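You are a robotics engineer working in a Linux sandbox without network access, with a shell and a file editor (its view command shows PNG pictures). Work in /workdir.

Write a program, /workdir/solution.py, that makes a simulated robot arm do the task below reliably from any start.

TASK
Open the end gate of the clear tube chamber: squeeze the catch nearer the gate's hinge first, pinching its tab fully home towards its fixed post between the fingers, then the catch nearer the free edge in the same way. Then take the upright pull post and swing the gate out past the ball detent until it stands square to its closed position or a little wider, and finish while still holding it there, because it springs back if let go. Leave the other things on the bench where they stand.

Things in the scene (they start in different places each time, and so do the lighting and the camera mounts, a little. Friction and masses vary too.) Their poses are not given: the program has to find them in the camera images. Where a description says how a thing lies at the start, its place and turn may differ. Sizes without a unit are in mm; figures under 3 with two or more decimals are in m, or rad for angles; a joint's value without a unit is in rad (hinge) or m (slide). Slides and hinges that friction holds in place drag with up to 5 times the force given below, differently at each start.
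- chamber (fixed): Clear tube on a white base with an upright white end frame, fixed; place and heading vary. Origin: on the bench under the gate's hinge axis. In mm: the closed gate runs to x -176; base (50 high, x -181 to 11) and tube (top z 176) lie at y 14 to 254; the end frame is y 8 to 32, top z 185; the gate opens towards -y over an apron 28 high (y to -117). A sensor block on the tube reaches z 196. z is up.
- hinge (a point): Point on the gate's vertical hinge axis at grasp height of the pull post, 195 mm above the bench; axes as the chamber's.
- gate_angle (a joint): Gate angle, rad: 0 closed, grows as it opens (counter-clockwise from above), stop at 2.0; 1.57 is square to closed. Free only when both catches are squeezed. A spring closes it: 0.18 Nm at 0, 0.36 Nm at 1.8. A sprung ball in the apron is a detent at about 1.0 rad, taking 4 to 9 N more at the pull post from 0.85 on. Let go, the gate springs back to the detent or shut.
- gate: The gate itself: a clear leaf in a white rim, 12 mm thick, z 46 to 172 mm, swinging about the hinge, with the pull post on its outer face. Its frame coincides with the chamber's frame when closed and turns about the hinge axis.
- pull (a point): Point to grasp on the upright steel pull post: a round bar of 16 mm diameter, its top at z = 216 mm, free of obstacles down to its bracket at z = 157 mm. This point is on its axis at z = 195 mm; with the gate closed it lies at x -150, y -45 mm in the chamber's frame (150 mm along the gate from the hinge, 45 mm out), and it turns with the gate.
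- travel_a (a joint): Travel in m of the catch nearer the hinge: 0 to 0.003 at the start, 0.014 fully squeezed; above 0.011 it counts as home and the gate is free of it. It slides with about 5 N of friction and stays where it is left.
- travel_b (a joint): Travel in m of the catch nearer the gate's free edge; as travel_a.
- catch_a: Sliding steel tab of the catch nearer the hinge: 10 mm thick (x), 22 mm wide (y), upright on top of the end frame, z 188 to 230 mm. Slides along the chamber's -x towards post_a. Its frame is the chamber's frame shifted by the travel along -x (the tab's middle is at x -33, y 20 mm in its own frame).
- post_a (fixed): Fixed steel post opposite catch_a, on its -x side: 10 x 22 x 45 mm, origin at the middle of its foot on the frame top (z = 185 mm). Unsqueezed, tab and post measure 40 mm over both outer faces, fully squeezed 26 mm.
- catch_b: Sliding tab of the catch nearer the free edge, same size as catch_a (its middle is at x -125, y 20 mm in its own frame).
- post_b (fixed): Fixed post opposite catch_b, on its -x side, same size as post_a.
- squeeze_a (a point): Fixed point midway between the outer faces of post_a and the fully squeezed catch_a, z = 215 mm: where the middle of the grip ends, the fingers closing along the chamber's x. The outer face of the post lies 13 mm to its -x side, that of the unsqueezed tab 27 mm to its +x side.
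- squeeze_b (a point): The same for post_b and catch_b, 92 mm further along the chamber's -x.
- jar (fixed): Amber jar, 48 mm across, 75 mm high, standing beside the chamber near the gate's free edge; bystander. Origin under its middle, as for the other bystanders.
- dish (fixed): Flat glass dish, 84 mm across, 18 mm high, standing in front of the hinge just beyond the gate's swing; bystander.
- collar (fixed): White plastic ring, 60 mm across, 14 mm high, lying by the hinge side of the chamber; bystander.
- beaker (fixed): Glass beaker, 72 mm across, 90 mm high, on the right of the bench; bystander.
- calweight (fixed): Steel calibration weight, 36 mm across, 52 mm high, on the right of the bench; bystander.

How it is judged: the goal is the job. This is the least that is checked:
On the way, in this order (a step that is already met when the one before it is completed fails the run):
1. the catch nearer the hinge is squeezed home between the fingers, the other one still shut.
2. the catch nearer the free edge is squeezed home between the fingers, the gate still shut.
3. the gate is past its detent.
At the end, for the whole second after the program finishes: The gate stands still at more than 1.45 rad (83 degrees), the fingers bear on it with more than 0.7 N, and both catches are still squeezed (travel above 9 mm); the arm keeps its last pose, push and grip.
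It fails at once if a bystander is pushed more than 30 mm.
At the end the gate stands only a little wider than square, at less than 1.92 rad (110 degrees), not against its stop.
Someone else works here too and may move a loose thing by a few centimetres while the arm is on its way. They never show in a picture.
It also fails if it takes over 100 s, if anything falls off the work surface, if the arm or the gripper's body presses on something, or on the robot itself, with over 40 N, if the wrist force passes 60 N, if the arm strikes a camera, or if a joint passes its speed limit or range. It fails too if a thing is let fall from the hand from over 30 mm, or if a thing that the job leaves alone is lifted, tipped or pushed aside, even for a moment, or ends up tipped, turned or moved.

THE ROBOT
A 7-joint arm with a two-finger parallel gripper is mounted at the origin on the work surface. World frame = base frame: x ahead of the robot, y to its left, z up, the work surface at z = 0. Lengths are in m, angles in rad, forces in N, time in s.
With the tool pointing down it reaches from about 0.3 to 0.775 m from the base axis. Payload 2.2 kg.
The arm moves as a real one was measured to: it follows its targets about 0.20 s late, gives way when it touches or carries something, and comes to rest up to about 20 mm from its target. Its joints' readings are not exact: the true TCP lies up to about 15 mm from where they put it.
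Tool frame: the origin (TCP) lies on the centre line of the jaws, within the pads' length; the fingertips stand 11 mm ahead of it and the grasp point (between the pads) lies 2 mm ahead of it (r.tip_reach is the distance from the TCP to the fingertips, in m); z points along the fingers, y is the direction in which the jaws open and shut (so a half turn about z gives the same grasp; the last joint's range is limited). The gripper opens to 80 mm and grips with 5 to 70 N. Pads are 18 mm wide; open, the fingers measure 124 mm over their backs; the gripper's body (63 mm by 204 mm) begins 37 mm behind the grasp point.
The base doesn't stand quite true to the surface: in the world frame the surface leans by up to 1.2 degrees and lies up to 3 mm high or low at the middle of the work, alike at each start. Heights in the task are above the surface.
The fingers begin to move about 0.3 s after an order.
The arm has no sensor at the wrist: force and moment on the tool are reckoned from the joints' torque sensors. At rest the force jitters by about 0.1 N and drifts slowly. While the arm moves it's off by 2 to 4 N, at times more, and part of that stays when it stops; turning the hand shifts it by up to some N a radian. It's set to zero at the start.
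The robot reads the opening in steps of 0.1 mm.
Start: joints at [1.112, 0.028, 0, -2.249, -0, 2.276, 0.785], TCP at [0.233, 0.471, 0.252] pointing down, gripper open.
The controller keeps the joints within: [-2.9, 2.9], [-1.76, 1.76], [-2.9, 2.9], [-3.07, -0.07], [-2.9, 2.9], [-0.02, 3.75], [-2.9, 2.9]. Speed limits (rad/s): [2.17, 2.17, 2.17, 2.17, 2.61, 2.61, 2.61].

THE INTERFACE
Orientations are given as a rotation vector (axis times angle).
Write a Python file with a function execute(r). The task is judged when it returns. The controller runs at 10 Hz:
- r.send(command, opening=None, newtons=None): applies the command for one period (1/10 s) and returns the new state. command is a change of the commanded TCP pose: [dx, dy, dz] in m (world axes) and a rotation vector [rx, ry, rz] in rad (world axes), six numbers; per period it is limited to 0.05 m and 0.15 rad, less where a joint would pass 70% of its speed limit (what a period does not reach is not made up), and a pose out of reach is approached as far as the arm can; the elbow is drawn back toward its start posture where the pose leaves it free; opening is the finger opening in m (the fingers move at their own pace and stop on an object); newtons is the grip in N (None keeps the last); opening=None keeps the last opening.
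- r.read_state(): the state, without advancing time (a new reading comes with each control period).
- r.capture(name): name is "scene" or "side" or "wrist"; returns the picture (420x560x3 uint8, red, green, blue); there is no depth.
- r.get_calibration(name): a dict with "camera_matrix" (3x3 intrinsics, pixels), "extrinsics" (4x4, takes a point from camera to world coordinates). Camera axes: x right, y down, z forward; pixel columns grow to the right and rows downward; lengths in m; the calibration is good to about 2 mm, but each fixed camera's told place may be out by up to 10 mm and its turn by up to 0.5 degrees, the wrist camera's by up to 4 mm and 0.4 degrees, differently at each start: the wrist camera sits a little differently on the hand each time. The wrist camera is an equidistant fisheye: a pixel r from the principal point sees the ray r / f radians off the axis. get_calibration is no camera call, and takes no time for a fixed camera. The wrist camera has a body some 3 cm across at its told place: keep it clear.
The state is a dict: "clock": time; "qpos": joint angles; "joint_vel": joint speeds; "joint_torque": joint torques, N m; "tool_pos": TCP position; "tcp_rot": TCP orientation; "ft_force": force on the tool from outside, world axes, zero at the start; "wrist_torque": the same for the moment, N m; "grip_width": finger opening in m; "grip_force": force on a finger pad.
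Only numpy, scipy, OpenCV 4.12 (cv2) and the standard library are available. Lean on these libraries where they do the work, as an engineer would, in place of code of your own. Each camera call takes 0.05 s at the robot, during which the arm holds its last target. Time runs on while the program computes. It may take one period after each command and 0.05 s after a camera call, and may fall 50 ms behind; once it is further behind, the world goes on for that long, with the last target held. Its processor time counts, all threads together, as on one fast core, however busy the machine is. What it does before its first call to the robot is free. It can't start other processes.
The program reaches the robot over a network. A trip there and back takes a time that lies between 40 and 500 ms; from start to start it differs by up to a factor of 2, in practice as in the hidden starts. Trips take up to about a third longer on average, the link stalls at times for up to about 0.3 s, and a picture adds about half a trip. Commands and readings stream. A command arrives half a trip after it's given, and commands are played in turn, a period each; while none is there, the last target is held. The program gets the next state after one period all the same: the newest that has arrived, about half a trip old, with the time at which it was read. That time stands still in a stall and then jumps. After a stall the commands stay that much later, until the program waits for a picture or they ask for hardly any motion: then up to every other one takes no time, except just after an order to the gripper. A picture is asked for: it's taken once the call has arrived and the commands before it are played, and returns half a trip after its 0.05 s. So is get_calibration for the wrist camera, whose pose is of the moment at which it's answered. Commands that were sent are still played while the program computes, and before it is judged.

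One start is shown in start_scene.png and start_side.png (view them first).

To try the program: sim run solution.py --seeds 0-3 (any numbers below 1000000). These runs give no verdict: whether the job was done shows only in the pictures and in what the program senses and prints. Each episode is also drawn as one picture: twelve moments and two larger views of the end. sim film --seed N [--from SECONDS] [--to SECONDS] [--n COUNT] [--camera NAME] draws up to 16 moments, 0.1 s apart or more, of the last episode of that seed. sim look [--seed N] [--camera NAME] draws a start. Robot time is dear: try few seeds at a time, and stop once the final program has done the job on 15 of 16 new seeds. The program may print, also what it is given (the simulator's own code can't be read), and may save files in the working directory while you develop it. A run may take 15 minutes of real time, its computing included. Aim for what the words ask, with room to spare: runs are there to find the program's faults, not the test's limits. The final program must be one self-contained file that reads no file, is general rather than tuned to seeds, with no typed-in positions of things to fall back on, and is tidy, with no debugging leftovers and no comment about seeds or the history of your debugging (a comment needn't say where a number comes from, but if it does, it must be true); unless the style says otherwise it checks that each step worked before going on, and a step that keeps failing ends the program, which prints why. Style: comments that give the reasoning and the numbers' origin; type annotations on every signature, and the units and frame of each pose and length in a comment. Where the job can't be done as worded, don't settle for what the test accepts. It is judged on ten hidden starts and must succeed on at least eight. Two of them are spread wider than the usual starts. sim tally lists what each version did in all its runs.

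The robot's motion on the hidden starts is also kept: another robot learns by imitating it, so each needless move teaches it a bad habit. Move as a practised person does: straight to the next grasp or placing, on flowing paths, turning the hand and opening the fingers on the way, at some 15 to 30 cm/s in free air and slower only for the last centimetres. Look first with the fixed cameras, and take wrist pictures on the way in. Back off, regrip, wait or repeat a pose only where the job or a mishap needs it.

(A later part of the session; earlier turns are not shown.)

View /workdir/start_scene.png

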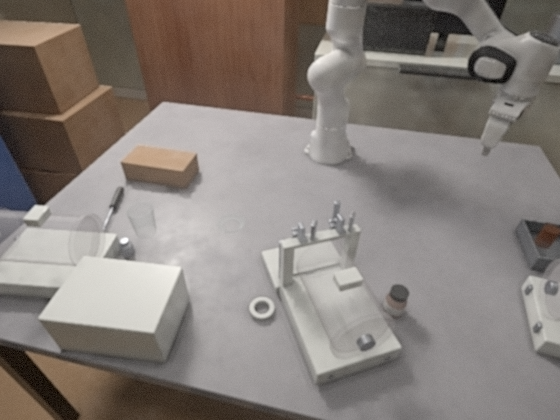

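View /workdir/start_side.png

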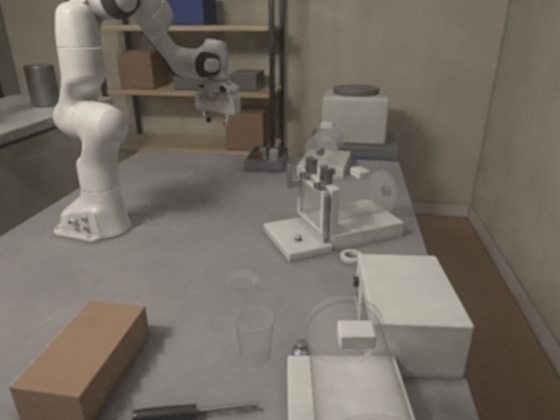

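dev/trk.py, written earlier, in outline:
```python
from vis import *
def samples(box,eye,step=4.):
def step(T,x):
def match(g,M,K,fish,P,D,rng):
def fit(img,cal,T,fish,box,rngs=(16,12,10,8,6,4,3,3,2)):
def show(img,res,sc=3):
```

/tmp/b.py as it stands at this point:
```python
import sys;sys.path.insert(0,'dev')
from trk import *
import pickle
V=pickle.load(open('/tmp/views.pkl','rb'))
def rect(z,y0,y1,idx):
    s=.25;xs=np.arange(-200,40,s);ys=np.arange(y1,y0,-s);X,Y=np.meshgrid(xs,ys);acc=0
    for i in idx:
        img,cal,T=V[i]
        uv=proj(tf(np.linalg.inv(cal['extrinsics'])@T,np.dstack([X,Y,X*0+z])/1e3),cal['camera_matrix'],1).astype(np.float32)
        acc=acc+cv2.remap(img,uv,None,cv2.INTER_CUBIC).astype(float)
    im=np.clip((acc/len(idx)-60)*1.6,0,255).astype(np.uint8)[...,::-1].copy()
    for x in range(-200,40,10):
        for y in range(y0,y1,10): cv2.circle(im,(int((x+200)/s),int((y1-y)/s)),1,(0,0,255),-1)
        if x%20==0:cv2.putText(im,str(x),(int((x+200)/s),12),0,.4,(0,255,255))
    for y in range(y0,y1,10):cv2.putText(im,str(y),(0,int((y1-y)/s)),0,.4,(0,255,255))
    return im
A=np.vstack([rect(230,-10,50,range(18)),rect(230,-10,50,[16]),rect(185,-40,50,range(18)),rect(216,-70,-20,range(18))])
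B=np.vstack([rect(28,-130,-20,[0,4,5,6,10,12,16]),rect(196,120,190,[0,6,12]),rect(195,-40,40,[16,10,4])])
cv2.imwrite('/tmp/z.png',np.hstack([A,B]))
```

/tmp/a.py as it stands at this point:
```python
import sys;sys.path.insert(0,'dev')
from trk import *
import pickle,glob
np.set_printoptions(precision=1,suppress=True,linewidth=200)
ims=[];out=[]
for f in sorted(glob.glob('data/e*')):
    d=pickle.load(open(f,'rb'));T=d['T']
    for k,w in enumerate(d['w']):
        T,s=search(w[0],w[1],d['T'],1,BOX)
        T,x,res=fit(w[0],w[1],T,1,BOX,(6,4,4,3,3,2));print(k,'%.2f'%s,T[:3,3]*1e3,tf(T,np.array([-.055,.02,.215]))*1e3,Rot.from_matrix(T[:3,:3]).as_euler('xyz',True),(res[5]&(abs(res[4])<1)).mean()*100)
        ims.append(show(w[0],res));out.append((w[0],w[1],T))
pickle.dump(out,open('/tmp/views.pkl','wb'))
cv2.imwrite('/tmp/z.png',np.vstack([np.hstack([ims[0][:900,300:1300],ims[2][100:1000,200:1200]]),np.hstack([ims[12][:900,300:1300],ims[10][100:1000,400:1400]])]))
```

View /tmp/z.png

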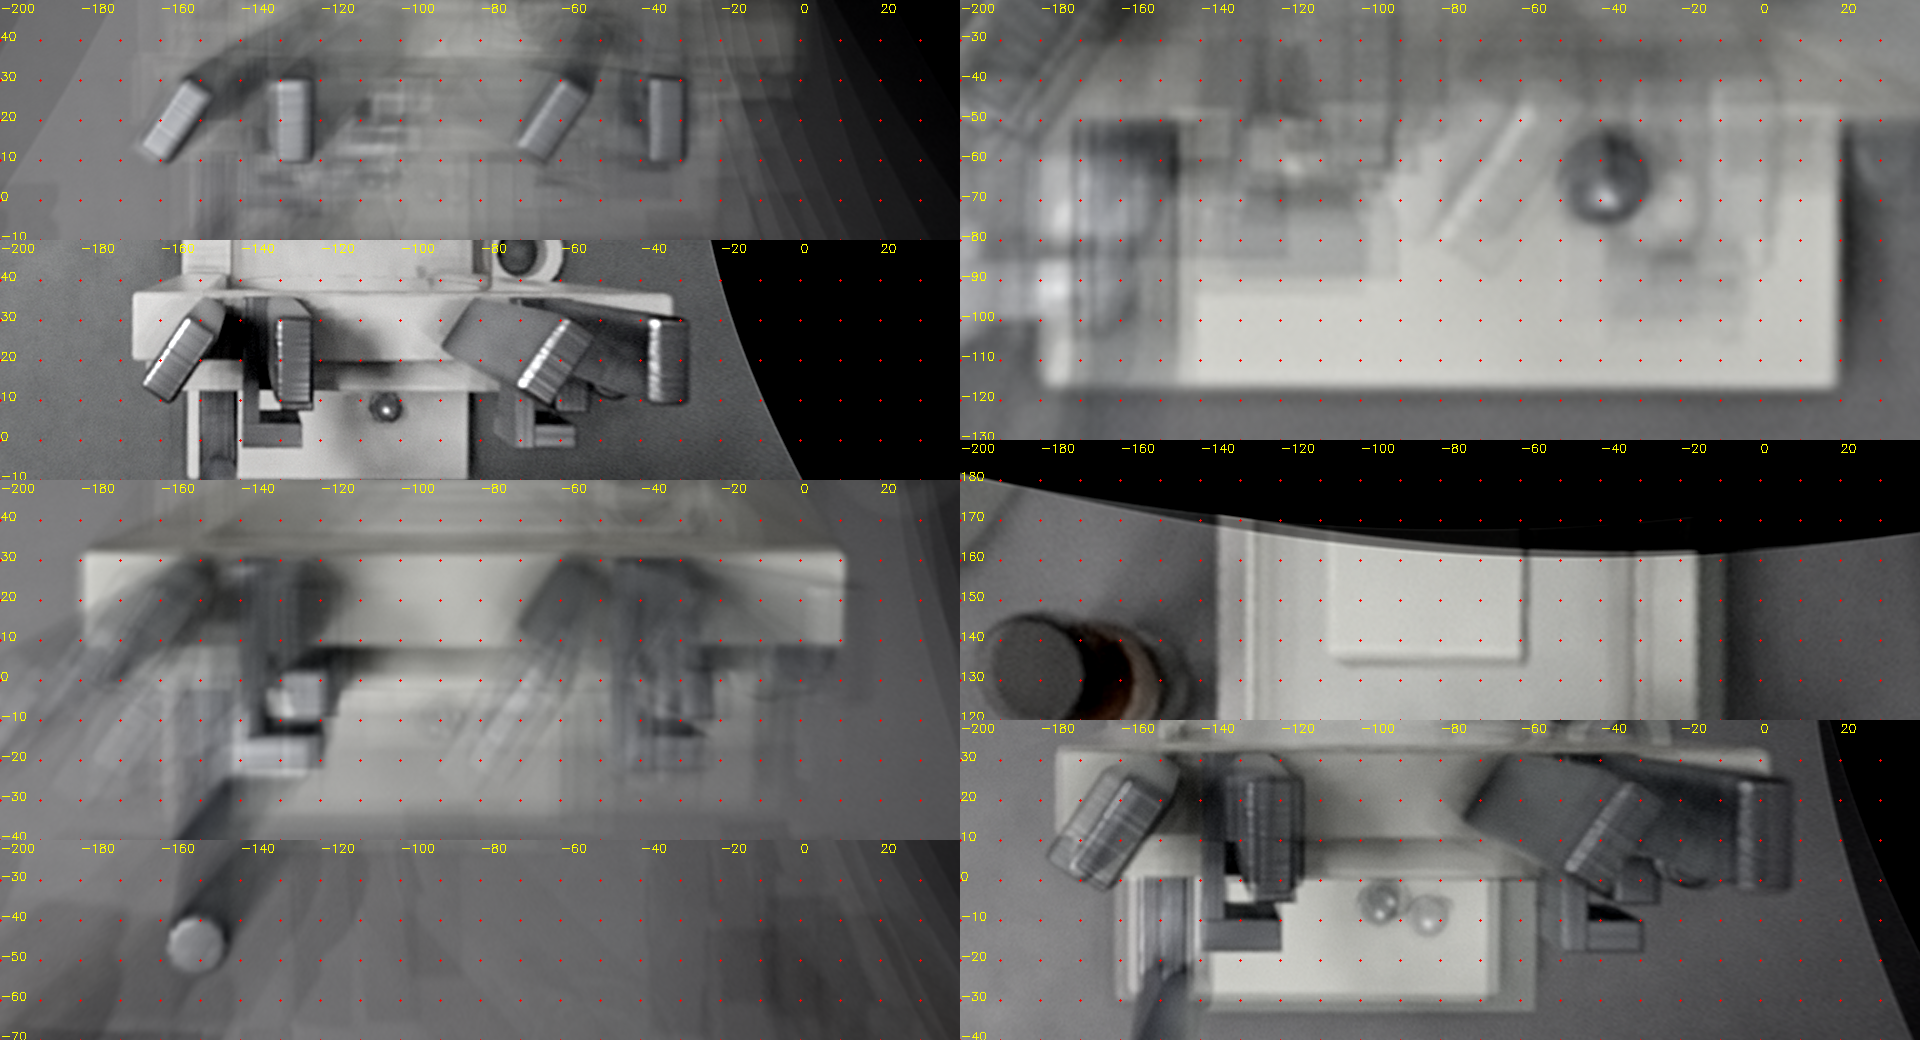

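```bash
cd /workdir; cat > /tmp/b.py <<'E'
import sys;sys.path.insert(0,'dev')
from trk import *
import pickle
np.set_printoptions(precision=1,suppress=True,linewidth=200)
ims=[]
for i in range(18):
    d=pickle.load(open(f'data/s{i}.pkl','rb'));s=d['s'];cal=d['wrist_cal']
    H=np.eye(4);H[:3,:3]=Rot.from_rotvec(s['tcp_rot']).as_matrix();H[:3,3]=s['tool_pos'];M=np.linalg.inv(cal['extrinsics'])@H
    if i<6:
        im=draw((255*(d['wrist']/255)**.6).astype(np.uint8),cal,H,1,5,{'a':(-9,9,40.2,48,-7,11),'b':(-9,9,-48,-40.2,-7,11)})
        ims.append(np.hstack([im[1450:1950,350:800],im[1450:1950,1550:2000]]))
    g=cv2.cvtColor(d['wrist'],cv2.COLOR_RGB2GRAY)
    print(i,np.linalg.inv(M)[:3,3]*1e3,np.median(g[250:300,100:400]),np.median(g[325:345,105:120]),np.median(g[330:360,338:350]))
cv2.imwrite('/tmp/z.png',np.vstack([np.hstack(ims[k*2:k*2+2]) for k in range(3)]))
E
python3 /tmp/b.py
```

View /tmp/z.png

```text
0 [ 81.7  22.  -80.7] 126.0 33.0 45.0
1 [ 81.7  22.  -80.7] 140.0 16.0 27.0
2 [ 81.7  22.  -80.7] 131.0 44.5 65.0
3 [ 81.7  22.  -80.7] 118.0 47.0 49.5
4 [ 81.7  22.  -80.7] 136.0 42.0 65.0
5 [ 81.7  22.  -80.7] 112.0 29.0 26.0
6 [ 81.7  22.  -80.7] 133.0 13.0 42.0
7 [ 81.7  22.  -80.7] 116.0 35.0 32.0
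8 [ 81.7  22.  -80.7] 112.0 29.0 45.5
9 [ 81.7  22.  -80.7] 123.0 27.0 51.0
10 [ 81.7  22.  -80.7] 150.0 28.0 22.0
11 [ 81.7  22.  -80.7] 139.0 35.0 40.0
12 [ 81.7  22.  -80.7] 127.0 54.0 46.0
13 [ 81.7  22.  -80.7] 115.0 32.0 48.0
14 [ 81.7  22.  -80.7] 124.0 42.0 51.0
15 [ 81.7  22.  -80.7] 120.0 56.0 33.0
16 [ 81.7  22.  -80.7] 138.0 47.0 57.0
17 [ 81.7  22.  -80.7] 115.0 20.5 26.0
```

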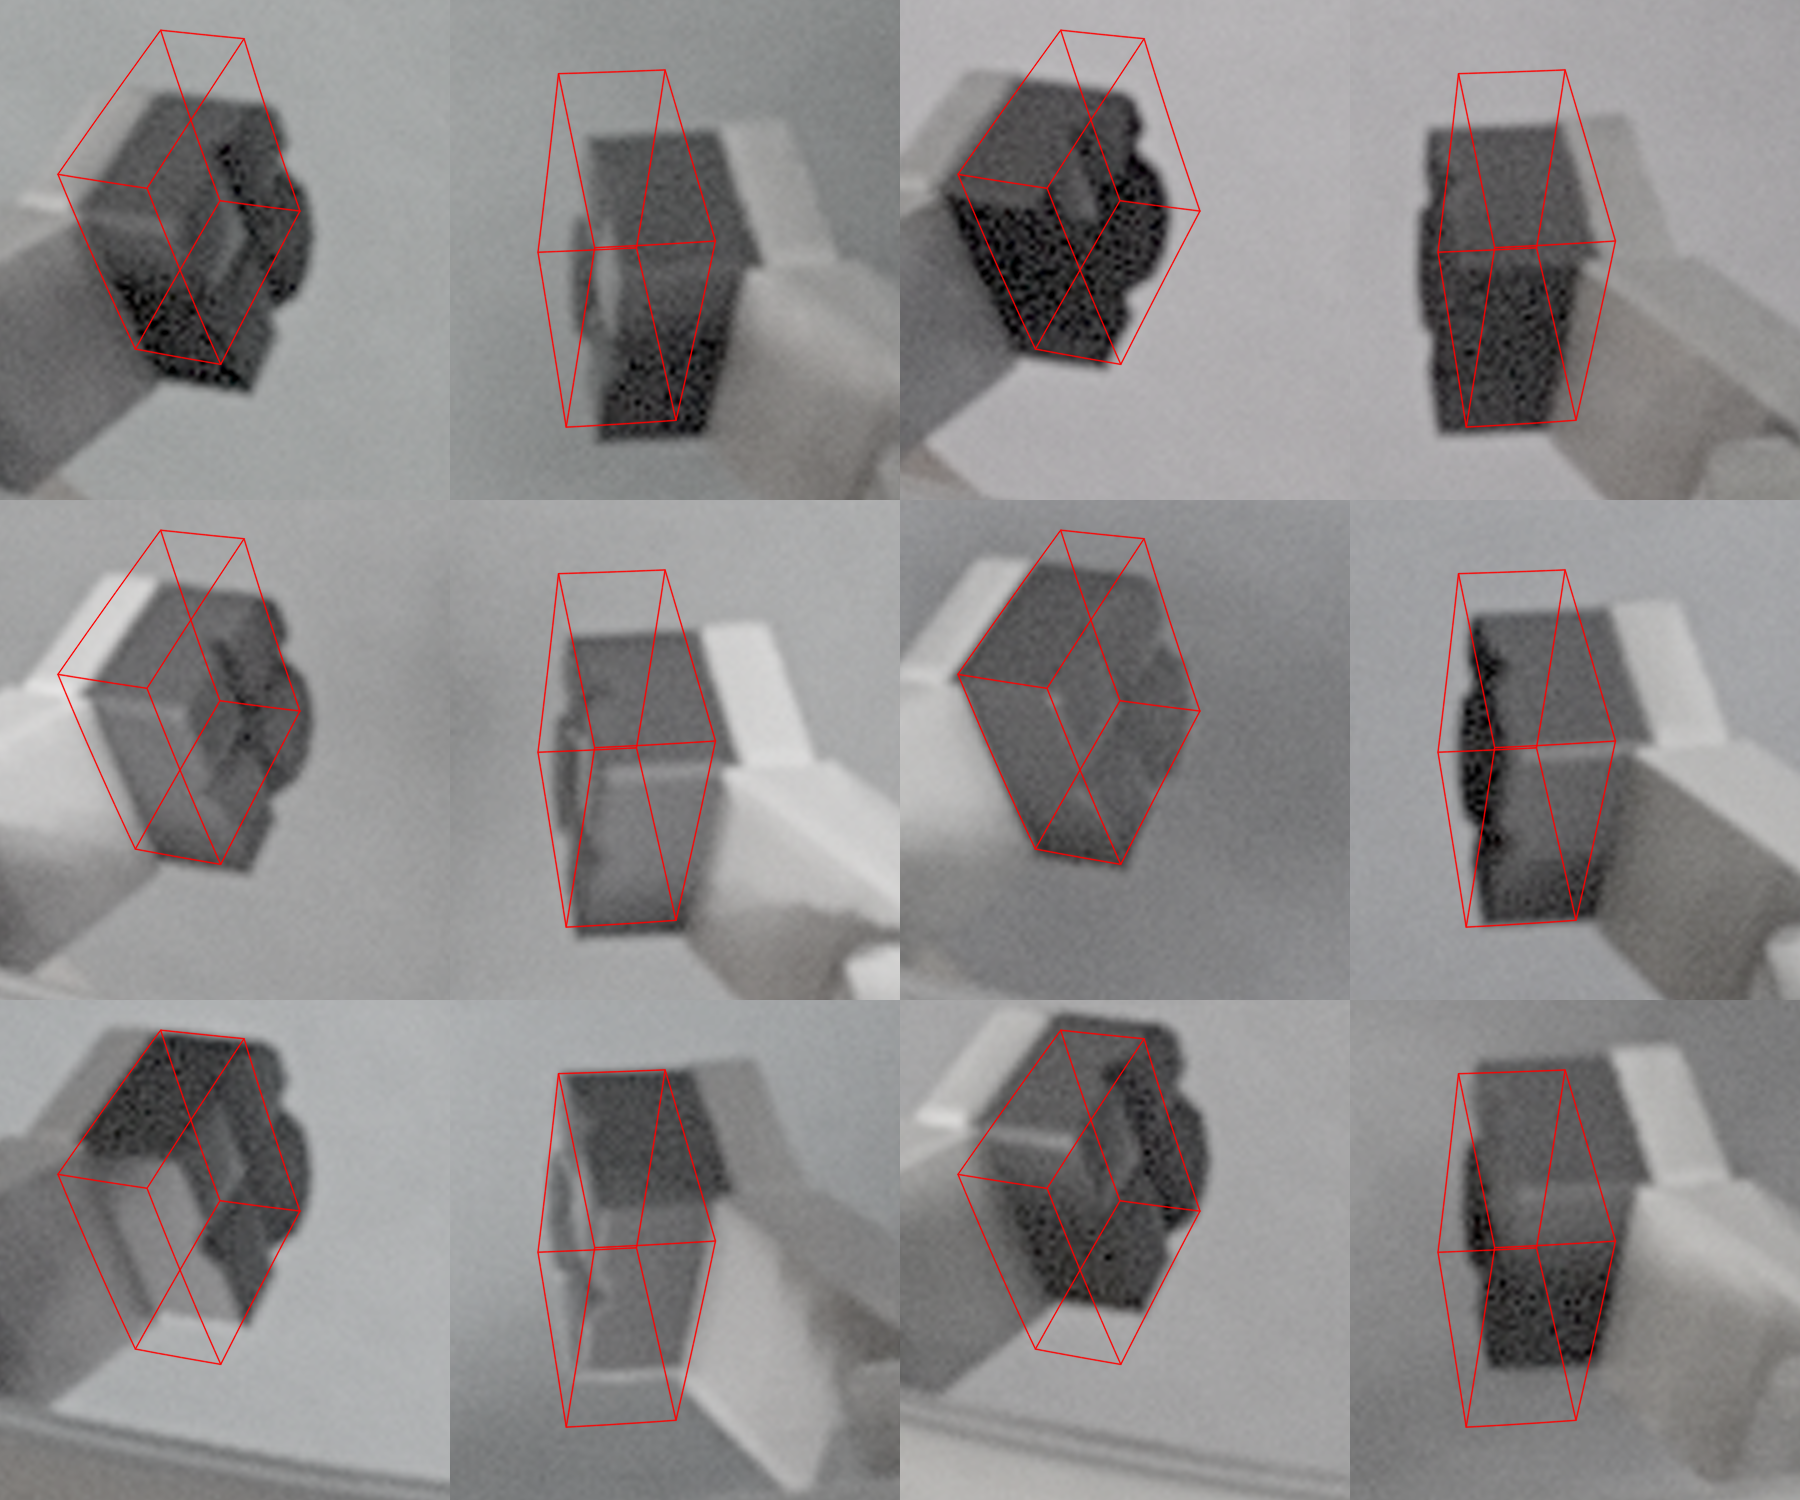

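```bash
cd /workdir; cat > solution.py <<'E'
"""Open the end gate of the tube chamber: squeeze both catches, swing the gate out, hold it.

The fixed cameras find the chamber to a centimetre or two. A wrist picture on the way in then
places it relative to the fingers, which cancels the error of the arm's joint readings.

Units are m, rad, N and s unless a comment says otherwise. A "pose" is a 4x4 matrix that takes
points from the named frame to its parent. "World" is the base frame as the joint readings put it.
"""
from __future__ import annotations

from collections import deque
from dataclasses import dataclass
from typing import Any, Callable, Sequence

import cv2
import numpy as np
from numpy.typing import ArrayLike
from scipy.interpolate import BPoly
from scipy.spatial.transform import Rotation

Array = np.ndarray


class StepFailed(Exception):
    """A step did not work; the message says why."""


# ------------------------------------------------------------------------------------ geometry

def make_pose(position: ArrayLike, rotvec: ArrayLike = (0.0, 0.0, 0.0)) -> Array:
    """Pose from a position (m) and a rotation vector (rad), both in the parent frame."""
    pose = np.eye(4)
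    pose[:3, :3] = Rotation.from_rotvec(rotvec).as_matrix()
    pose[:3, 3] = position
    return pose


def transform(pose: Array, points: ArrayLike) -> Array:
    """Take points (m, shape (..., 3)) from the pose's frame to its parent."""
    return np.asarray(points) @ pose[:3, :3].T + pose[:3, 3]


def box_mm(x: tuple[float, float], y: tuple[float, float], z: tuple[float, float],
           turn: float = 0.0) -> tuple[Array, Array]:
    """Pose and half sizes (m) of a box given by its ranges in mm, turned (rad) about its middle."""
    limits = np.array([x, y, z]) / 1000
    return make_pose(limits.mean(axis=1), (0, 0, turn)), np.ptp(limits, axis=1) / 2


@dataclass
class Model:
    """A rigid thing as boxes and upright round bars, in its own frame."""
    boxes: Sequence[tuple[Array, Array]]        # pose and half sizes, m
    bars: Sequence[tuple[Array, float, float]]  # middle of the top, radius, length, m
    pivot: Array                                # point about which fits turn the model, m
    spacing: float                              # distance between edge samples, m


# Chamber frame, mm. Sizes are the task's, except those measured in wrist pictures: the apron's
# sides, the frame's ends and thickness, the sensor block's outline, and the posts' turn
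# (they stand 32 degrees askew to the tabs). The tabs are drawn at the middle of their start range.
POST_TURN = np.radians(-32)
BASE = box_mm((-181, 11), (14, 254), (0, 50))
APRON = box_mm((-181, 20), (-117, 14), (0, 28))
BEAM = box_mm((-181, 11), (8, 32), (175, 185))
SENSOR = box_mm((-110, -60), (136, 172), (180, 196))
CHAMBER = Model(
    boxes=[BASE, APRON, BEAM, SENSOR,
           box_mm((-13, 11), (8, 32), (50, 175)),                # the frame's two pillars
           box_mm((-181, -157), (8, 32), (50, 175)),
           box_mm((-176, 0), (-6, 6), (162, 172)),               # top rail of the shut gate
           box_mm((-39.5, -29.5), (9, 31), (188, 230)),          # tabs a and b
           box_mm((-131.5, -121.5), (9, 31), (188, 230)),
           box_mm((-68, -58), (9, 31), (185, 230), POST_TURN),   # posts a and b
           box_mm((-160, -150), (9, 31), (185, 230), POST_TURN)],
    bars=[(np.array([-0.150, -0.045, 0.216]), 0.008, 0.050)],    # the pull post
    pivot=np.array([-0.085, 0.020, 0.200]), spacing=0.006)

# Tool frame, mm: the black pads of the fully open fingers, measured in wrist pictures.
PADS = Model(boxes=[box_mm((-8.5, 8.5), (41.5, 50), (-7, 9)),
                    box_mm((-8.5, 8.5), (-50, -41.5), (-7, 9))],
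             bars=[], pivot=np.zeros(3), spacing=0.001)


# -------------------------------------------------------------------------------------- vision

class View:
    """A picture with its camera; pose takes camera coordinates to the frame that fits are in."""

    def __init__(self, image: Array, matrix: ArrayLike, pose: ArrayLike, fisheye: bool) -> None:
        grey = cv2.cvtColor(image, cv2.COLOR_RGB2GRAY).astype(np.float32)
        # Dividing by the mean makes the edge thresholds independent of the exposure.
        self.grey = cv2.GaussianBlur(grey / grey.mean(), (0, 0), 0.8)
        self.matrix, self.pose, self.fisheye = np.asarray(matrix), np.asarray(pose), fisheye

    def project(self, pose: Array, points: Array) -> Array:
        """Pixels (column, row) of points (m) given in the frame of pose."""
        p = transform(np.linalg.inv(self.pose) @ pose, points)
        if self.fisheye:
            off_axis = np.hypot(p[..., 0], p[..., 1]) + 1e-12
            scale = np.arctan2(off_axis, p[..., 2]) / off_axis
        else:
            scale = 1 / p[..., 2]
        return p[..., :2] * scale[..., None] * np.diag(self.matrix)[:2] + self.matrix[:2, 2]

    def sample(self, pixels: Array) -> Array:
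        """Brightness at a 2-D array of pixels."""
        return cv2.remap(self.grey, pixels.astype(np.float32), None, cv2.INTER_LINEAR,
                         borderMode=cv2.BORDER_REPLICATE)


def visible_edges(model: Model, eye: Array) -> tuple[Array, Array]:
    """Points (m) on the edges that can be seen from eye (m), and their directions; model frame."""
    points, directions, owners = [], [], []
    for index, (pose, half) in enumerate(model.boxes):
        local_eye = transform(np.linalg.inv(pose), eye)
        for axis in range(3):
            across = [(axis + 1) % 3, (axis + 2) % 3]
            count = max(2, round(2 * half[axis] / model.spacing))
            for signs in ((1, 1), (1, -1), (-1, 1), (-1, -1)):
                if np.any(local_eye[across] * signs > half[across]):  # a face at this edge shows
                    edge = np.empty((count, 3))
                    edge[:, axis] = half[axis] * ((2 * np.arange(count) + 1) / count - 1)
                    edge[:, across] = half[across] * signs
                    points.extend(transform(pose, edge))
                    directions += [pose[:3, axis]] * count
                    owners += [index] * count
    for top, radius, length in model.bars:
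        for angle in np.linspace(0, 2 * np.pi, 16, endpoint=False):  # rim of the top
            points.append(top + radius * np.array([np.cos(angle), np.sin(angle), 0]))
            directions.append(np.array([-np.sin(angle), np.cos(angle), 0]))
        side = np.cross(eye - top, (0, 0, 1))
        side *= radius / np.linalg.norm(side)
        for depth in np.arange(model.spacing, length, model.spacing):  # outline of the shaft
            points += [top + side - (0, 0, depth), top - side - (0, 0, depth)]
            directions += [np.array([0.0, 0.0, 1.0])] * 2
    points, directions = np.array(points), np.array(directions)
    owners = np.array(owners + [-1] * (len(points) - len(owners)))

    # Slab test of each sight line against the other boxes. They are grown by 0.3 mm so that
    # the seams between boxes that touch, which do not show, are dropped too.
    seen = np.ones(len(points), bool)
    for index, (pose, half) in enumerate(model.boxes):
        inverse = np.linalg.inv(pose)
        start = transform(inverse, points)
        ray = transform(inverse, eye) - start + 1e-12
        low, high = (-half - 0.0003 - start) / ray, (half + 0.0003 - start) / ray
        enter, leave = np.minimum(low, high).max(axis=1), np.maximum(low, high).min(axis=1)
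        seen &= (owners == index) | (enter > leave) | (leave < 0)
    return points[seen], directions[seen]


def nudge(model: Model, pose: Array, change: Array) -> Array:
    """Pose after a shift (m) and a turn (rad) about the model's pivot, along the model's axes."""
    return pose @ make_pose(model.pivot + change[:3], change[3:]) @ make_pose(-model.pivot)


def edges_in_view(view: View, model: Model, pose: Array) -> tuple[Array, Array, Array]:
    """Pixels of the model's edge points, their unit normals, and d(pixel)/d(nudge) (6, n, 2)."""
    points, directions = visible_edges(model, (np.linalg.inv(pose) @ view.pose)[:3, 3])
    pixels = view.project(pose, points)
    inside = np.all((pixels > 0) & (pixels < view.grey.shape[::-1]), axis=1)
    points, directions, pixels = points[inside], directions[inside], pixels[inside]
    if len(points) < 50:
        raise StepFailed("the thing to be located is out of the picture")
    tiny = 1e-5
    along = view.project(pose, points + tiny * directions) - pixels
    normals = along[:, ::-1] * (-1, 1) / np.linalg.norm(along, axis=1, keepdims=True)
    jacobian = np.array([view.project(nudge(model, pose, tiny * axis), points) - pixels
                         for axis in np.eye(6)]) / tiny
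    return pixels, normals, jacobian


def search_pose(view: View, model: Model, pose: Array, span: Sequence[float],
                step: Sequence[float], blur: float) -> tuple[Array, float]:
    """Best pose on a grid of +-span in x, y, z (m) and heading (rad), with its score (0 to 1).

    A local fit alone would lock on to the wrong one of the many parallel edges. blur (pixels)
    widens the picture's edges so that they are not missed between the grid's points.
    """
    down, right = np.gradient(view.grey)
    strength = np.hypot(right, down) + 0.012  # saturates, so that a faint edge counts as well
    right, down = right / strength, down / strength
    bins = 8
    across = [np.abs(right * float(np.cos(a)) + down * float(np.sin(a)))
              for a in np.arange(bins) * np.pi / bins]
    # An edge of the expected direction scores, one at right angles to it costs as much.
    response = np.array([cv2.GaussianBlur(across[k] - across[k - bins // 2], (0, 0), blur)
                         for k in range(bins)])
    response[:, [0, -1], :] = response[:, :, [0, -1]] = 0

    pixels, normals, jacobian = edges_in_view(view, model, pose)
    direction = np.rint(np.arctan2(normals[:, 1], normals[:, 0]) * bins / np.pi).astype(int) % bins
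    axes = [s * np.arange(-round(a / s), round(a / s) + 1) for a, s in zip(span, step)]
    grid = np.stack(np.meshgrid(*axes[:3], 0, 0, axes[3]), axis=-1).reshape(-1, 6)
    moved = (grid.astype(np.float32) @ jacobian.reshape(6, -1).astype(np.float32))
    moved = moved.reshape(len(grid), -1, 2) + pixels.astype(np.float32)
    scores = np.zeros(len(grid))
    for k in np.unique(direction):
        scores += cv2.remap(response[k], np.ascontiguousarray(moved[:, direction == k]), None,
                            cv2.INTER_NEAREST).sum(axis=1)
    return nudge(model, pose, grid[scores.argmax()]), float(scores.max() / len(pixels))


def refine_pose(view: View, model: Model, pose: Array, spread: ArrayLike) -> tuple[Array, float]:
    """Fit the model's edges to the picture's; also returns the share that lie within a pixel.

    spread is how far each of the six parts of a nudge (m, rad) may be expected to go.
    """
    prior = np.diag(1 / np.square(spread))
    total = np.zeros(6)
    for reach in (6, 4, 3, 2):  # pixels searched to either side of an edge
        pixels, normals, jacobian = edges_in_view(view, model, nudge(model, pose, total))
        offsets = np.arange(-reach - 1, reach + 1.1, 0.5)
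        line = pixels[:, None] + offsets[:, None] * normals[:, None]
        tangents = (normals[:, ::-1] * (1, -1))[:, None]
        profile = sum(view.sample(line + shift * tangents) for shift in (-1.5, 0, 1.5)) / 3
        slope = np.abs(profile[:, 2:] - profile[:, :-2])  # per pixel
        before, here, after, offsets = slope[:, :-2], slope[:, 1:-1], slope[:, 2:], offsets[2:-2]
        # Of the slope's peaks above the noise (0.012), prefer a clear one near the model's edge.
        peak = (here > before) & (here >= after) & (here > 0.012)
        merit = peak * np.minimum(here, 0.07) * np.exp(-0.5 * (offsets / (0.6 * reach)) ** 2)
        best = np.arange(len(pixels)), merit.argmax(axis=1)
        found = merit[best] > 0
        bend = np.minimum(before[best] - 2 * here[best] + after[best], -1e-9)
        miss = offsets[best[1]] + found * 0.25 * (before[best] - after[best]) / bend  # parabola

        slopes = (jacobian * normals).sum(axis=2)
        change = np.zeros(6)
        for _ in range(5):  # Gauss-Newton with Cauchy weights, which discount stray edges
            left = miss - change @ slopes
            weighted = slopes * found / (1 + (4 * left / reach) ** 2) / (0.7 * reach) ** 2
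            change = np.linalg.solve(weighted @ slopes.T + prior, weighted @ miss - prior @ total)
        total += change
    return nudge(model, pose, total), float(np.mean(found & (np.abs(left) < 1)))


def chamber_candidates(views: Sequence[View], count: int) -> list[Array]:
    """The likeliest distinct world poses of the chamber, over all the bench the arm can reach.

    The tops of base, apron, frame and sensor block are brighter than what lies around them.
    Each is sought in pictures rectified to its own height, and all four have to be there,
    which sets the chamber apart from the white box and the chambers without a gate.
    """
    cell, margin = 0.006, 54  # map cell, m; cells from the origin to the chamber's far corner
    xs = np.arange(0.25 - margin * cell, 0.85 + margin * cell, cell)  # world, m
    ys = np.arange(-0.55 - margin * cell, 0.55 + margin * cell, cell)
    plane = np.stack(np.meshgrid(xs, ys, 0.0, indexing="ij"), axis=-1)[:, :, 0]
    rows, columns = len(xs) - 2 * margin, len(ys) - 2 * margin
    faces = []
    for pose, half in (BASE, APRON, BEAM, SENSOR):
        field = np.zeros((2, len(xs), len(ys)), np.float32)  # points towards the brighter side
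        for view in views:
            flat = view.sample(view.project(make_pose((0, 0, pose[2, 3] + half[2])), plane))
            slope = np.array(np.gradient(cv2.GaussianBlur(flat, (0, 0), 0.7)))
            field += slope / (np.hypot(*slope) + 0.015)
        # The blur spans the cameras' disagreement of about a centimetre.
        field = [cv2.GaussianBlur(part, (0, 0), 1.0) for part in field]
        corners = transform(pose, half * [(-1, -1, 1), (1, -1, 1), (1, 1, 1), (-1, 1, 1)])
        faces.append((field, corners))

    found = []
    for heading in np.radians(np.arange(-180, 1, 4)):  # all with the gate towards the arm
        score = np.ones((rows, columns), np.float32)
        for field, corners in faces:
            corners = transform(make_pose((0, 0, 0), (0, 0, heading)), corners)[:, :2]
            votes, samples = np.zeros_like(score), 0
            for start, end in zip(corners, np.roll(corners, -1, axis=0)):
                length = np.linalg.norm(end - start)
                along_x, along_y = ((end - start) / length).tolist()
                inward = field[1] * along_x - field[0] * along_y
                n = max(1, round(length / 0.02))
                for point in np.linspace(start, end, 2 * n + 1)[1::2]:
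                    i, j = np.rint(point / cell).astype(int) + margin
                    votes += inward[i:i + rows, j:j + columns]
                samples += n
            score *= np.maximum(votes / samples, 0) + 0.1  # a hidden face is no veto
        i, j = np.unravel_index(score.argmax(), score.shape)
        found.append((score[i, j], np.array([xs[i + margin], ys[j + margin], heading])))

    kept: list[Array] = []
    for _, place in sorted(found, key=lambda item: -item[0]):
        if all(np.any(np.abs(place - other) > (0.04, 0.04, 0.15)) for other in kept):
            kept.append(place)
    return [make_pose((x, y, 0), (0, 0, heading)) for x, y, heading in kept[:count]]
E
cat > /tmp/a.py <<'E'
import sys;sys.path.insert(0,'.')
from solution import *
import pickle,time
cv2.setNumThreads(1)
np.set_printoptions(precision=3,suppress=True,linewidth=200)
for i in range(18):
    d=pickle.load(open(f'data/s{i}.pkl','rb'));t=time.process_time()
    V=[View(d[c],d[c+'_cal']['camera_matrix'],d[c+'_cal']['extrinsics'],False) for c in('scene','side')]
    C=chamber_candidates(V,4);t1=time.process_time()
    s=''
    for T in C:
        R=[search_pose(v,CHAMBER,T,(.018,.018,0,.07),(.003,.003,1,.023),1.) for v in V]
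        s+=' | %.3f %.3f %4.0f: %.2f %.2f'%(T[0,3],T[1,3],np.degrees(np.arctan2(T[1,0],T[0,0])),R[0][1],R[1][1])
    print(i,s,'%.2f %.2f'%(t1-t,time.process_time()-t1))
X=[]
for i in range(18):
    d=pickle.load(open(f'data/s{i}.pkl','rb'));s=d['s'];cal=d['wrist_cal']
    v=View(d['wrist'],cal['camera_matrix'],np.linalg.inv(make_pose(s['tool_pos'],s['tcp_rot']))@cal['extrinsics'],True)
    T,sc=search_pose(v,PADS,np.eye(4),(.006,.006,.006,0),(.001,.001,.001,1),1.2)
    T2,q=refine_pose(v,PADS,T,[.003]*3+[.003]*3);print(i,T[:3,3]*1e3,T2[:3,3]*1e3,'%.2f %.2f'%(sc,q));X.append(T2[:3,3]*1e3)
print(np.mean(X,0),np.std(X,0))
E
OMP_NUM_THREADS=1 OPENBLAS_NUM_THREADS=1 python3 /tmp/a.py
```

```text
0  | 0.544 -0.004  -88: 0.11 0.13 | 0.526 0.038 -104: 0.10 0.09 | 0.562 -0.022  -76: 0.08 0.10 | 0.766 -0.208 -180: 0.13 0.08 0.15 0.35
1  | 0.586 0.170  -56: 0.38 0.27 | 0.604 0.152  -44: 0.20 0.16 | 0.778 -0.208 -180: 0.14 0.10 | 0.652 0.116  -32: 0.06 0.11 0.19 0.41
2  | 0.646 0.080  -76: 0.41 0.35 | 0.556 0.062  -80: 0.13 0.14 | 0.844 0.212    0: 0.10 0.12 | 0.616 0.140  -96: 0.06 0.18 0.24 0.49
3  | 0.544 0.068  -52: 0.44 0.30 | 0.472 0.104  -84: 0.10 0.09 | 0.682 0.182  -92: -0.00 0.08 | 0.532 0.536  -76: 0.08 0.05 0.17 0.34
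4  | 0.664 -0.046  -80: 0.43 0.33 | 0.634 0.020 -108: 0.06 0.12 | 0.640 -0.004  -92: 0.24 0.21 | 0.736 0.038 -168: 0.19 0.09 0.23 0.46
5  | 0.676 0.026  -72: 0.39 0.37 | 0.586 -0.004  -92: 0.01 0.09 | 0.724 0.236 -172: 0.08 0.15 | 0.640 0.104 -100: 0.02 0.18 0.25 0.50
6  | 0.622 -0.040  -60: 0.43 0.28 | 0.574 0.008  -84: 0.10 0.12 | 0.706 0.032  -72: 0.10 0.07 | 0.724 -0.376 -172: 0.08 0.02 0.27 0.53
7  | 0.568 0.056  -68: 0.41 0.32 | 0.532 0.092  -80: 0.17 0.20 | 0.580 0.326 -172: 0.06 0.18 | 0.586 0.044  -56: 0.24 0.21 0.23 0.51
8  | 0.610 0.146  -60: 0.18 0.29 | 0.778 -0.214 -176: 0.14 0.14 | 0.562 0.230  -92: 0.07 0.11 | 0.574 0.146  -72: 0.12 0.26 0.15 0.36
9  | 0.676 0.056  -72: 0.40 0.35 | 0.772 -0.190 -180: 0.13 0.05 | 0.700 0.332 -176: 0.09 0.15 | 0.250 0.272   -4: -0.01 0.13 0.24 0.52
10  | 0.622 -0.094  -96: 0.42 0.35 | 0.826 -0.550  -16: 0.06 0.02 | 0.718 -0.382 -164: 0.08 0.02 | 0.832 -0.430  -28: 0.03 0.03 0.17 0.38
11  | 0.574 0.026  -68: 0.43 0.31 | 0.526 0.104  -92: 0.02 0.13 | 0.538 0.074  -80: 0.14 0.20 | 0.778 -0.082 -180: 0.07 0.10 0.16 0.39
12  | 0.646 0.104  -76: 0.24 0.36 | 0.736 -0.388 -164: 0.07 0.03 | 0.748 0.044  -40: 0.02 0.04 | 0.730 -0.412 -176: 0.11 0.02 0.16 0.47
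13  | 0.670 0.086  -60: 0.36 0.31 | 0.628 0.128  -80: 0.08 0.14 | 0.610 0.164  -92: 0.02 0.11 | 0.628 0.350 -160: 0.10 0.10 0.21 0.44
14  | 0.724 -0.394 -172: 0.11 0.05 | 0.592 0.056  -40: 0.28 0.28 | 0.652 0.158  -64: 0.03 0.05 | 0.688 0.140  -52: 0.04 0.08 0.18 0.44
15  | 0.616 0.074  -92: 0.40 0.36 | 0.718 -0.388 -172: 0.10 0.00 | 0.718 -0.406 -160: 0.08 0.02 | 0.622 0.032  -84: 0.17 0.24 0.19 0.40
16  | 0.730 -0.388 -172: 0.12 0.02 | 0.640 -0.046 -100: 0.15 0.37 | 0.754 -0.028 -112: 0.12 0.03 | 0.820 -0.508    0: 0.05 0.05 0.17 0.41
17  | 0.658 -0.004  -68: 0.37 0.35 | 0.778 -0.202 -180: 0.13 0.09 | 0.562 -0.022  -76: 0.09 0.07 | 0.412 -0.094  -80: 0.04 0.07 0.19 0.46
0 [-5.  1.  2.] [-4.526  1.304  1.648] 0.40 0.60
1 [-4. -3.  2.] [-4.498 -2.838  2.513] 0.41 0.59
2 [-5.  1.  3.] [-5.247  0.817  3.182] 0.41 0.49
3 [-2.  0.  1.] [-2.629  0.285  1.479] 0.38 0.67
4 [-2.  0.  6.] [-2.699 -0.022  6.634] 0.43 0.66
5 [0. 1. 5.] [-0.754  0.804  5.51 ] 0.37 0.63
6 [-2.  1.  0.] [-2.528  1.092  0.282] 0.41 0.56
7 [-3. -1.  2.] [-3.121 -1.292  2.483] 0.45 0.63
8 [-3. -1.  2.] [-4.002 -1.624  2.405] 0.40 0.63
9 [-3.  1.  2.] [-3.452  1.417  2.258] 0.37 0.66
10 [-6. -3.  5.] [-5.673 -2.644  5.02 ] 0.41 0.64
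11 [-6.  1.  4.] [-6.728  0.841  4.705] 0.40 0.59
12 [-1.  0.  1.] [-1.193 -0.371  0.937] 0.44 0.63
13 [-3.  2.  2.] [-3.244  1.861  1.509] 0.40 0.66
14 [-4.  1.  2.] [-4.562  0.915  2.345] 0.40 0.58
15 [-2. -4.  1.] [-1.805 -3.772  0.879] 0.39 0.62
16 [-5. -1.  1.] [-5.049 -0.919  1.194] 0.39 0.62
17 [ 0. -1.  1.] [-0.225 -1.025  0.99 ] 0.38 0.62
[-3.441 -0.287  2.554] [1.716 1.589 1.741]
```

```bash
cd /workdir; python3 -c "
import cv2,pickle,numpy as np
r=[]
for c in ('scene','side'):
    r.append(np.hstack([cv2.resize(pickle.load(open(f'data/s{i}.pkl','rb'))[c][(150 if c=='scene' else 80):,200:470,::-1][:270],None,fx=1.5,fy=1.5,interpolation=cv2.INTER_CUBIC) for i in (0,8,12,14,16)]))
cv2.imwrite('/tmp/z.png',np.vstack(r))"
```

View /tmp/z.png

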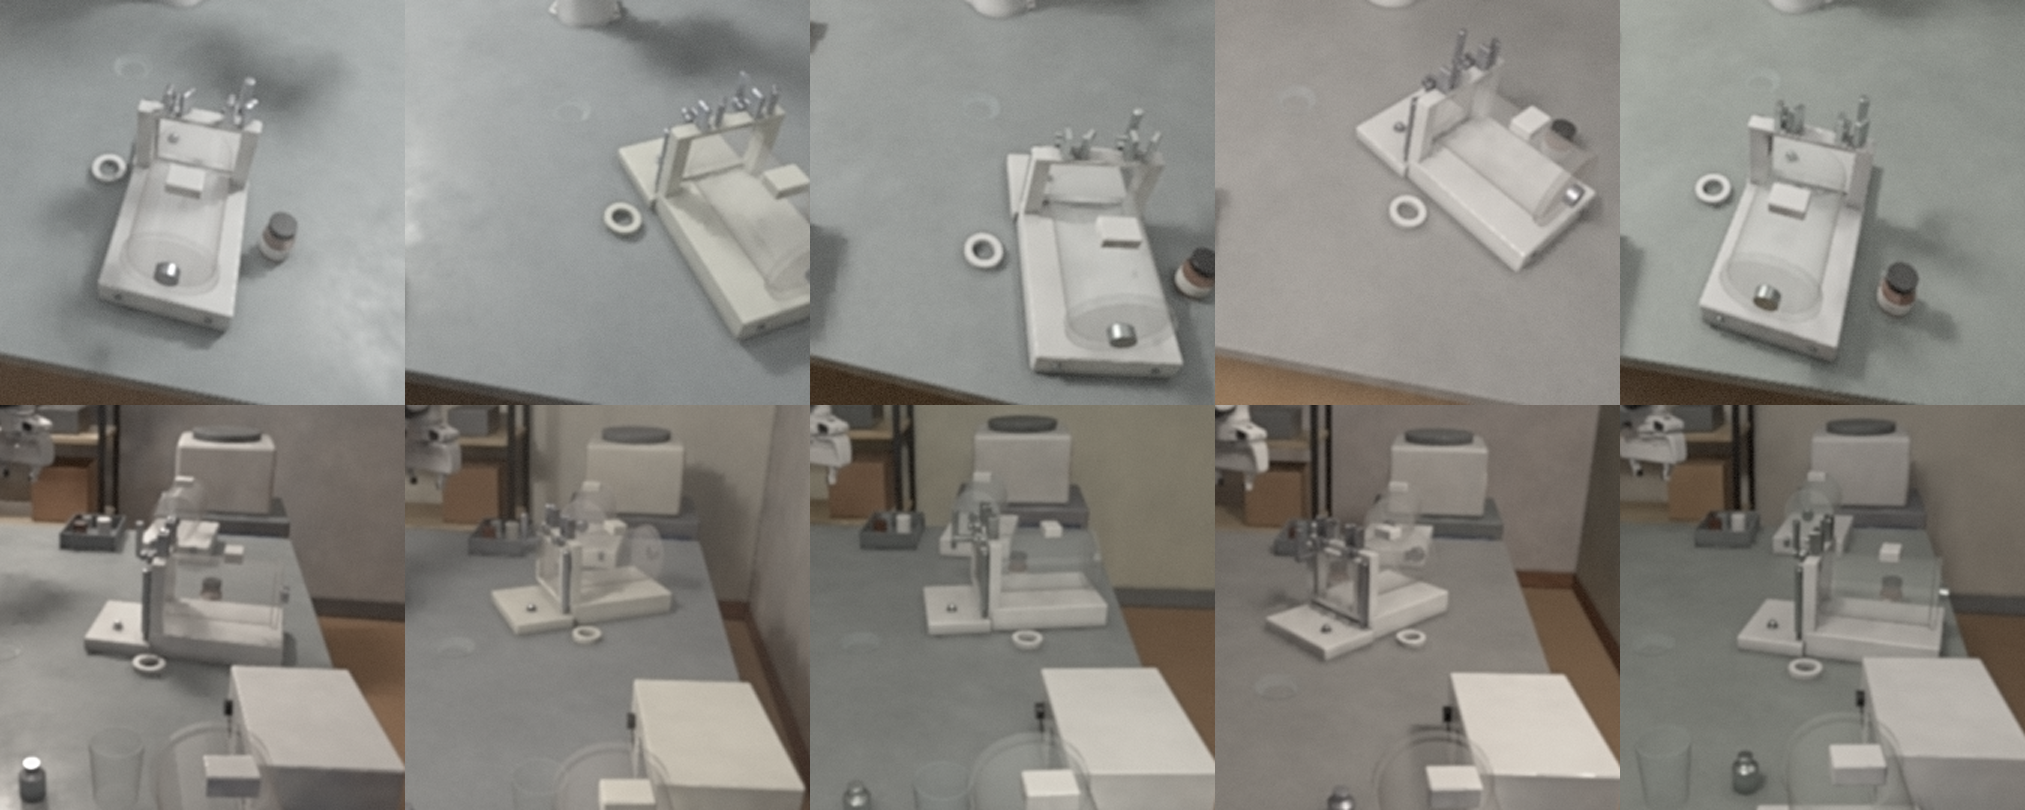

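```bash
cd /workdir; python3 - <<'E'
s=open('solution.py').read()
s=s[:s.index('def chamber_candidates')]
s=s.replace("""box_mm((-8.5, 8.5), (41.5, 50), (-7, 9)),
                    box_mm((-8.5, 8.5), (-50, -41.5), (-7, 9))]""","""box_mm((-8.2, 8.2), (40, 48.2), (-6.8, 8.8)),
                    box_mm((-8.2, 8.2), (-48.2, -40), (-6.8, 8.8))]""")
s+='''def chamber_votes(view: View, xs: Array, ys: Array, headings: Array) -> Array:
    """How well the chamber's outline shows at each heading (rad) and world place xs, ys (m).

    The tops of base, apron, frame and sensor block are brighter than what lies around them.
    In a picture rectified to the height of such a face, moving the chamber is a mere shift.
    """
    cell = xs[1] - xs[0]
    margin = int(0.32 / cell)  # the chamber's farthest corner is 0.312 m from its origin
    wide = [np.arange(-margin, len(v) + margin) * cell + v[0] for v in (xs, ys)]
    plane = np.stack(np.meshgrid(*wide, 0.0, indexing="ij"), axis=-1)[:, :, 0]
    votes = np.zeros((len(headings), len(xs), len(ys)), np.float32)
    for pose, half in (BASE, APRON, BEAM, SENSOR):
        flat = view.sample(view.project(make_pose((0, 0, pose[2, 3] + half[2])), plane))
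        slope = np.array(np.gradient(cv2.GaussianBlur(flat, (0, 0), 0.7)))
        slope /= np.hypot(*slope) + 0.015  # saturates, so that a faint edge counts as well
        outline = transform(pose, half * [(-1, -1, 1), (1, -1, 1), (1, 1, 1), (-1, 1, 1)])
        for tally, heading in zip(votes, headings):
            corners = transform(make_pose((0, 0, 0), (0, 0, heading)), outline)[:, :2]
            for start, end in zip(corners, np.roll(corners, -1, axis=0)):
                length = np.linalg.norm(end - start)
                along_x, along_y = ((end - start) / length).tolist()
                inward = slope[1] * along_x - slope[0] * along_y
                samples = np.linspace(start, end, 2 * max(2, round(length / 0.025)) + 1)[1::2]
                for i, j in np.rint(samples / cell).astype(int) + margin:
                    tally += inward[i:i + len(xs), j:j + len(ys)]
    return votes


def find_chamber(views: Sequence[View]) -> tuple[Array, float]:
    """World pose of the chamber from the fixed cameras' pictures, and its score (0 to 1)."""
    # Every place ahead of the arm that it can work at (world, m), with the gate towards it.
    xs, ys = np.arange(0.25, 0.85, 0.006), np.arange(-0.55, 0.55, 0.006)
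    headings = np.radians(np.arange(-180, 1, 3))
    votes = [chamber_votes(view, xs, ys, headings) for view in views]
    # The cameras' calibrations may disagree, so each may peak two cells (12 mm) off the place.
    total = sum(maximum_filter(v, (1, 5, 5)) + 0.1 * v for v in votes)

    # The white box and the chambers without a gate collect votes too; the whole model decides.
    results = []
    for _ in range(4):
        k, i, j = np.unravel_index(total.argmax(), total.shape)
        total[max(k - 4, 0):k + 5, max(i - 10, 0):i + 11, max(j - 10, 0):j + 11] = 0
        guess = make_pose((xs[i], ys[j], 0), (0, 0, headings[k]))
        results.append([search_pose(view, CHAMBER, guess, (0.024, 0.024, 0, 0.07),
                                    (0.003, 0.003, 1, 0.023), blur=1.0) for view in views])
    poses, scores = zip(*max(results, key=lambda fits: sum(score for _, score in fits)))
    poses = np.array(poses)
    print([[round(s,2) for _,s in f] for f in results], (poses[0]-poses[1])[:2,3])
    turn = Rotation.from_matrix(poses[:, :3, :3]).mean().as_rotvec()
    return make_pose(poses[:, :3, 3].mean(axis=0), turn), float(np.mean(scores))
'''
s=s.replace("from scipy.spatial","from scipy.ndimage import maximum_filter\nfrom scipy.spatial")
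open('solution.py','w').write(s)
a=open('/tmp/a.py').read()
a=a[:a.index('    C=chamber')]+"    T,s=find_chamber(V);print(i,T[:2,3],'%.0f %.2f %.2f'%(np.degrees(np.arctan2(T[1,0],T[0,0])),s,time.process_time()-t))\n"+a[a.index('X=[]'):].replace("print(i,T[:3,3]*1e3,T2[:3,3]*1e3,'%.2f %.2f'%(sc,q));","")
open('/tmp/a.py','w').write(a)
E
OMP_NUM_THREADS=1 OPENBLAS_NUM_THREADS=1 python3 /tmp/a.py
cat > /tmp/c.py <<'E'
import sys;sys.path.insert(0,'.')
from solution import *
import pickle,time,glob
cv2.setNumThreads(1)
np.set_printoptions(precision=1,suppress=True,linewidth=200)
rng=np.random.default_rng(0)
for f in sorted(glob.glob('data/e*')):
    d=pickle.load(open(f,'rb'))
    T0,_=find_chamber([View(d[c],d[c+'_cal']['camera_matrix'],d[c+'_cal']['extrinsics'],False) for c in('scene','side')])
    print(transform(T0,[-.055,.02,.215])*1e3)
    for k,w in enumerate(d['w']):
        t=time.process_time()
        v=View(w[0],w[1]['camera_matrix'],w[1]['extrinsics'],True)
        T,s=search_pose(v,CHAMBER,T0,(.032,.032,.02,.07),(.004,.004,.005,.023),2.5)
        T,s2=search_pose(v,CHAMBER,T,(.0045,.0045,.006,.024),(.0015,.0015,.002,.012),1.2)
        T,q=refine_pose(v,CHAMBER,T,[.005]*3+[.02]*3)
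        print(k,'%.2f %.2f %.2f'%(s,s2,q),transform(T,[-.055,.02,.215])*1e3,transform(T,[-.15,-.045,.195])*1e3,Rotation.from_matrix(T[:3,:3]).as_euler('xyz',True),'%.2f'%(time.process_time()-t))
E
OMP_NUM_THREADS=1 OPENBLAS_NUM_THREADS=1 python3 /tmp/c.py
```

```text
[[0.37, 0.37], [0.13, 0.09], [0.1, 0.1], [0.18, 0.2]] [-0.011  0.005]
0 [ 0.596 -0.001] -94 0.37 1.11
[[0.38, 0.29], [0.04, 0.07], [0.07, 0.06], [0.14, 0.11]] [0.006 0.02 ]
1 [0.583 0.165] -58 0.33 1.35
[[0.41, 0.35], [0.14, 0.13], [0.15, 0.07], [0.14, 0.07]] [-0.004  0.002]
2 [0.645 0.079] -79 0.38 1.37
[[0.44, 0.3], [0.2, 0.2], [0.14, 0.13], [0.08, 0.04]] [0.002 0.023]
3 [0.544 0.053] -51 0.37 1.02
[[0.45, 0.33], [0.13, 0.08], [0.19, 0.1], [0.13, 0.07]] [-0.004  0.008]
4 [ 0.666 -0.041] -82 0.39 1.05
[[0.38, 0.37], [0.16, 0.13], [0.14, 0.09], [0.08, 0.1]] [ 0.008 -0.017]
5 [0.679 0.027] -73 0.38 0.94
[[0.43, 0.28], [0.14, 0.12], [0.12, 0.08], [0.1, 0.08]] [ 0.003 -0.002]
6 [ 0.621 -0.038] -62 0.35 0.81
[[0.42, 0.31], [0.12, 0.16], [0.17, 0.22], [0.14, 0.09]] [0.001 0.003]
7 [0.568 0.052] -67 0.37 0.81
[[0.37, 0.3], [0.14, 0.13], [0.04, 0.07], [0.14, 0.03]] [0.019 0.019]
8 [0.617 0.16 ] -64 0.33 0.74
[[0.4, 0.36], [0.13, 0.06], [0.12, 0.15], [0.1, 0.12]] [0.001 0.007]
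9 [0.678 0.057] -74 0.38 1.10
[[0.42, 0.36], [0.14, 0.1], [0.1, 0.1], [0.2, 0.03]] [ 0.007 -0.009]
10 [ 0.625 -0.096] -92 0.39 1.31
[[0.43, 0.31], [0.07, 0.1], [0.13, 0.06], [0.05, 0.12]] [-0.001 -0.017]
11 [0.572 0.033] -70 0.37 1.14
[[0.39, 0.38], [0.13, 0.04], [0.08, 0.1], [0.14, 0.08]] [ 0.024 -0.017]
12 [0.657 0.124] -80 0.38 0.92
[[0.36, 0.31], [0.14, 0.09], [0.08, 0.1], [0.1, 0.16]] [ 0.006 -0.   ]
13 [0.667 0.08 ] -59 0.34 1.17
[[0.37, 0.28], [0.13, 0.11], [0.1, 0.09], [0.05, 0.1]] [0.008 0.024]
14 [0.588 0.076] -40 0.32 1.05
[[0.38, 0.36], [0.14, 0.07], [0.04, 0.1], [0.11, 0.01]] [0.003 0.009]
15 [0.609 0.072] -90 0.37 1.07
[[0.35, 0.38], [0.14, 0.12], [0.14, 0.02], [0.03, 0.08]] [0.012 0.016]
16 [ 0.645 -0.019] -99 0.36 1.37
[[0.38, 0.34], [0.13, 0.1], [0.14, 0.07], [0.09, 0.08]] [0.015 0.012]
17 [0.665 0.001] -70 0.36 1.36
[-0.343  0.524 -0.406] [1.671 1.527 1.67 ]
[[0.42, 0.36], [0.14, 0.1], [0.1, 0.1], [0.2, 0.03]] [ 0. -0.]
[646.9 -41.4 215. ]
0 0.30 0.42 0.66 [650.5 -61.3 211.7] [590.9  37.  190.5] [  1.  -0. -93.] 0.58
1 0.30 0.40 0.59 [649.7 -60.4 212.4] [589.3  37.5 192.1] [  0.3   0.1 -92.7] 0.43
2 0.28 0.40 0.57 [649.  -59.9 213.2] [588.9  38.2 192.6] [  0.5  -0.  -92.8] 0.37
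3 0.26 0.36 0.52 [650.8 -60.1 215.2] [590.4  37.9 194.9] [  0.6   0.2 -92.7] 0.35
4 0.23 0.30 0.52 [652.5 -58.1 213.3] [591.1  39.  192.2] [  0.7  -0.2 -92. ] 0.30
5 0.24 0.31 0.49 [652.3 -59.  213.6] [591.9  38.7 192.5] [  0.8  -0.2 -92.6] 0.33
[[0.38, 0.29], [0.04, 0.07], [0.07, 0.06], [0.14, 0.11]] [0. 0.]
[571.4 221.9 215. ]
0 0.30 0.41 0.64 [571.5 231.2 217.6] [466.1 276.7 195.8] [  1.2  -0.3 -57.6] 0.66
1 0.29 0.41 0.62 [569.6 232.4 217.9] [464.1 277.3 195.4] [  1.1  -0.7 -57.3] 0.37
2 0.25 0.36 0.55 [568.9 232.7 218.3] [463.4 277.4 195.9] [  1.1  -0.7 -57.3] 0.35
3 0.29 0.40 0.51 [571.8 233.5 222.4] [466.1 278.7 201.8] [ -0.   -0.4 -57.6] 0.38
4 0.30 0.39 0.59 [572.3 234.3 222.1] [466.6 279.9 202.2] [  0.2   0.2 -57.7] 0.32
5 0.30 0.38 0.59 [571.8 234.3 222.7] [466.3 279.5 201. ] [  1.3  -0.2 -57.4] 0.30
[[0.41, 0.35], [0.14, 0.13], [0.15, 0.07], [0.14, 0.07]] [-0.  0.]
[654.1 136.4 215. ]
0 0.33 0.43 0.62 [655.8 124.1 216.2] [574.3 204.8 194.2] [  1.3  -0.3 -78.9] 0.77
1 0.31 0.43 0.65 [654.  125.3 214.5] [572.2 205.6 192.2] [  1.1  -0.6 -78.7] 0.59
2 0.30 0.40 0.59 [653.5 126.  215.5] [571.5 206.2 193.3] [  1.1  -0.6 -78.6] 0.60
3 0.32 0.40 0.62 [655.2 126.5 219.3] [573.4 207.  197.5] [  1.2  -0.3 -78.8] 0.57
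4 0.30 0.40 0.62 [656.1 126.5 220.3] [574.  206.8 198.6] [  1.4  -0.1 -78.5] 0.43
5 0.30 0.41 0.66 [656.2 126.2 220. ] [573.9 206.4 198.4] [  1.3  -0.  -78.4] 0.54
```

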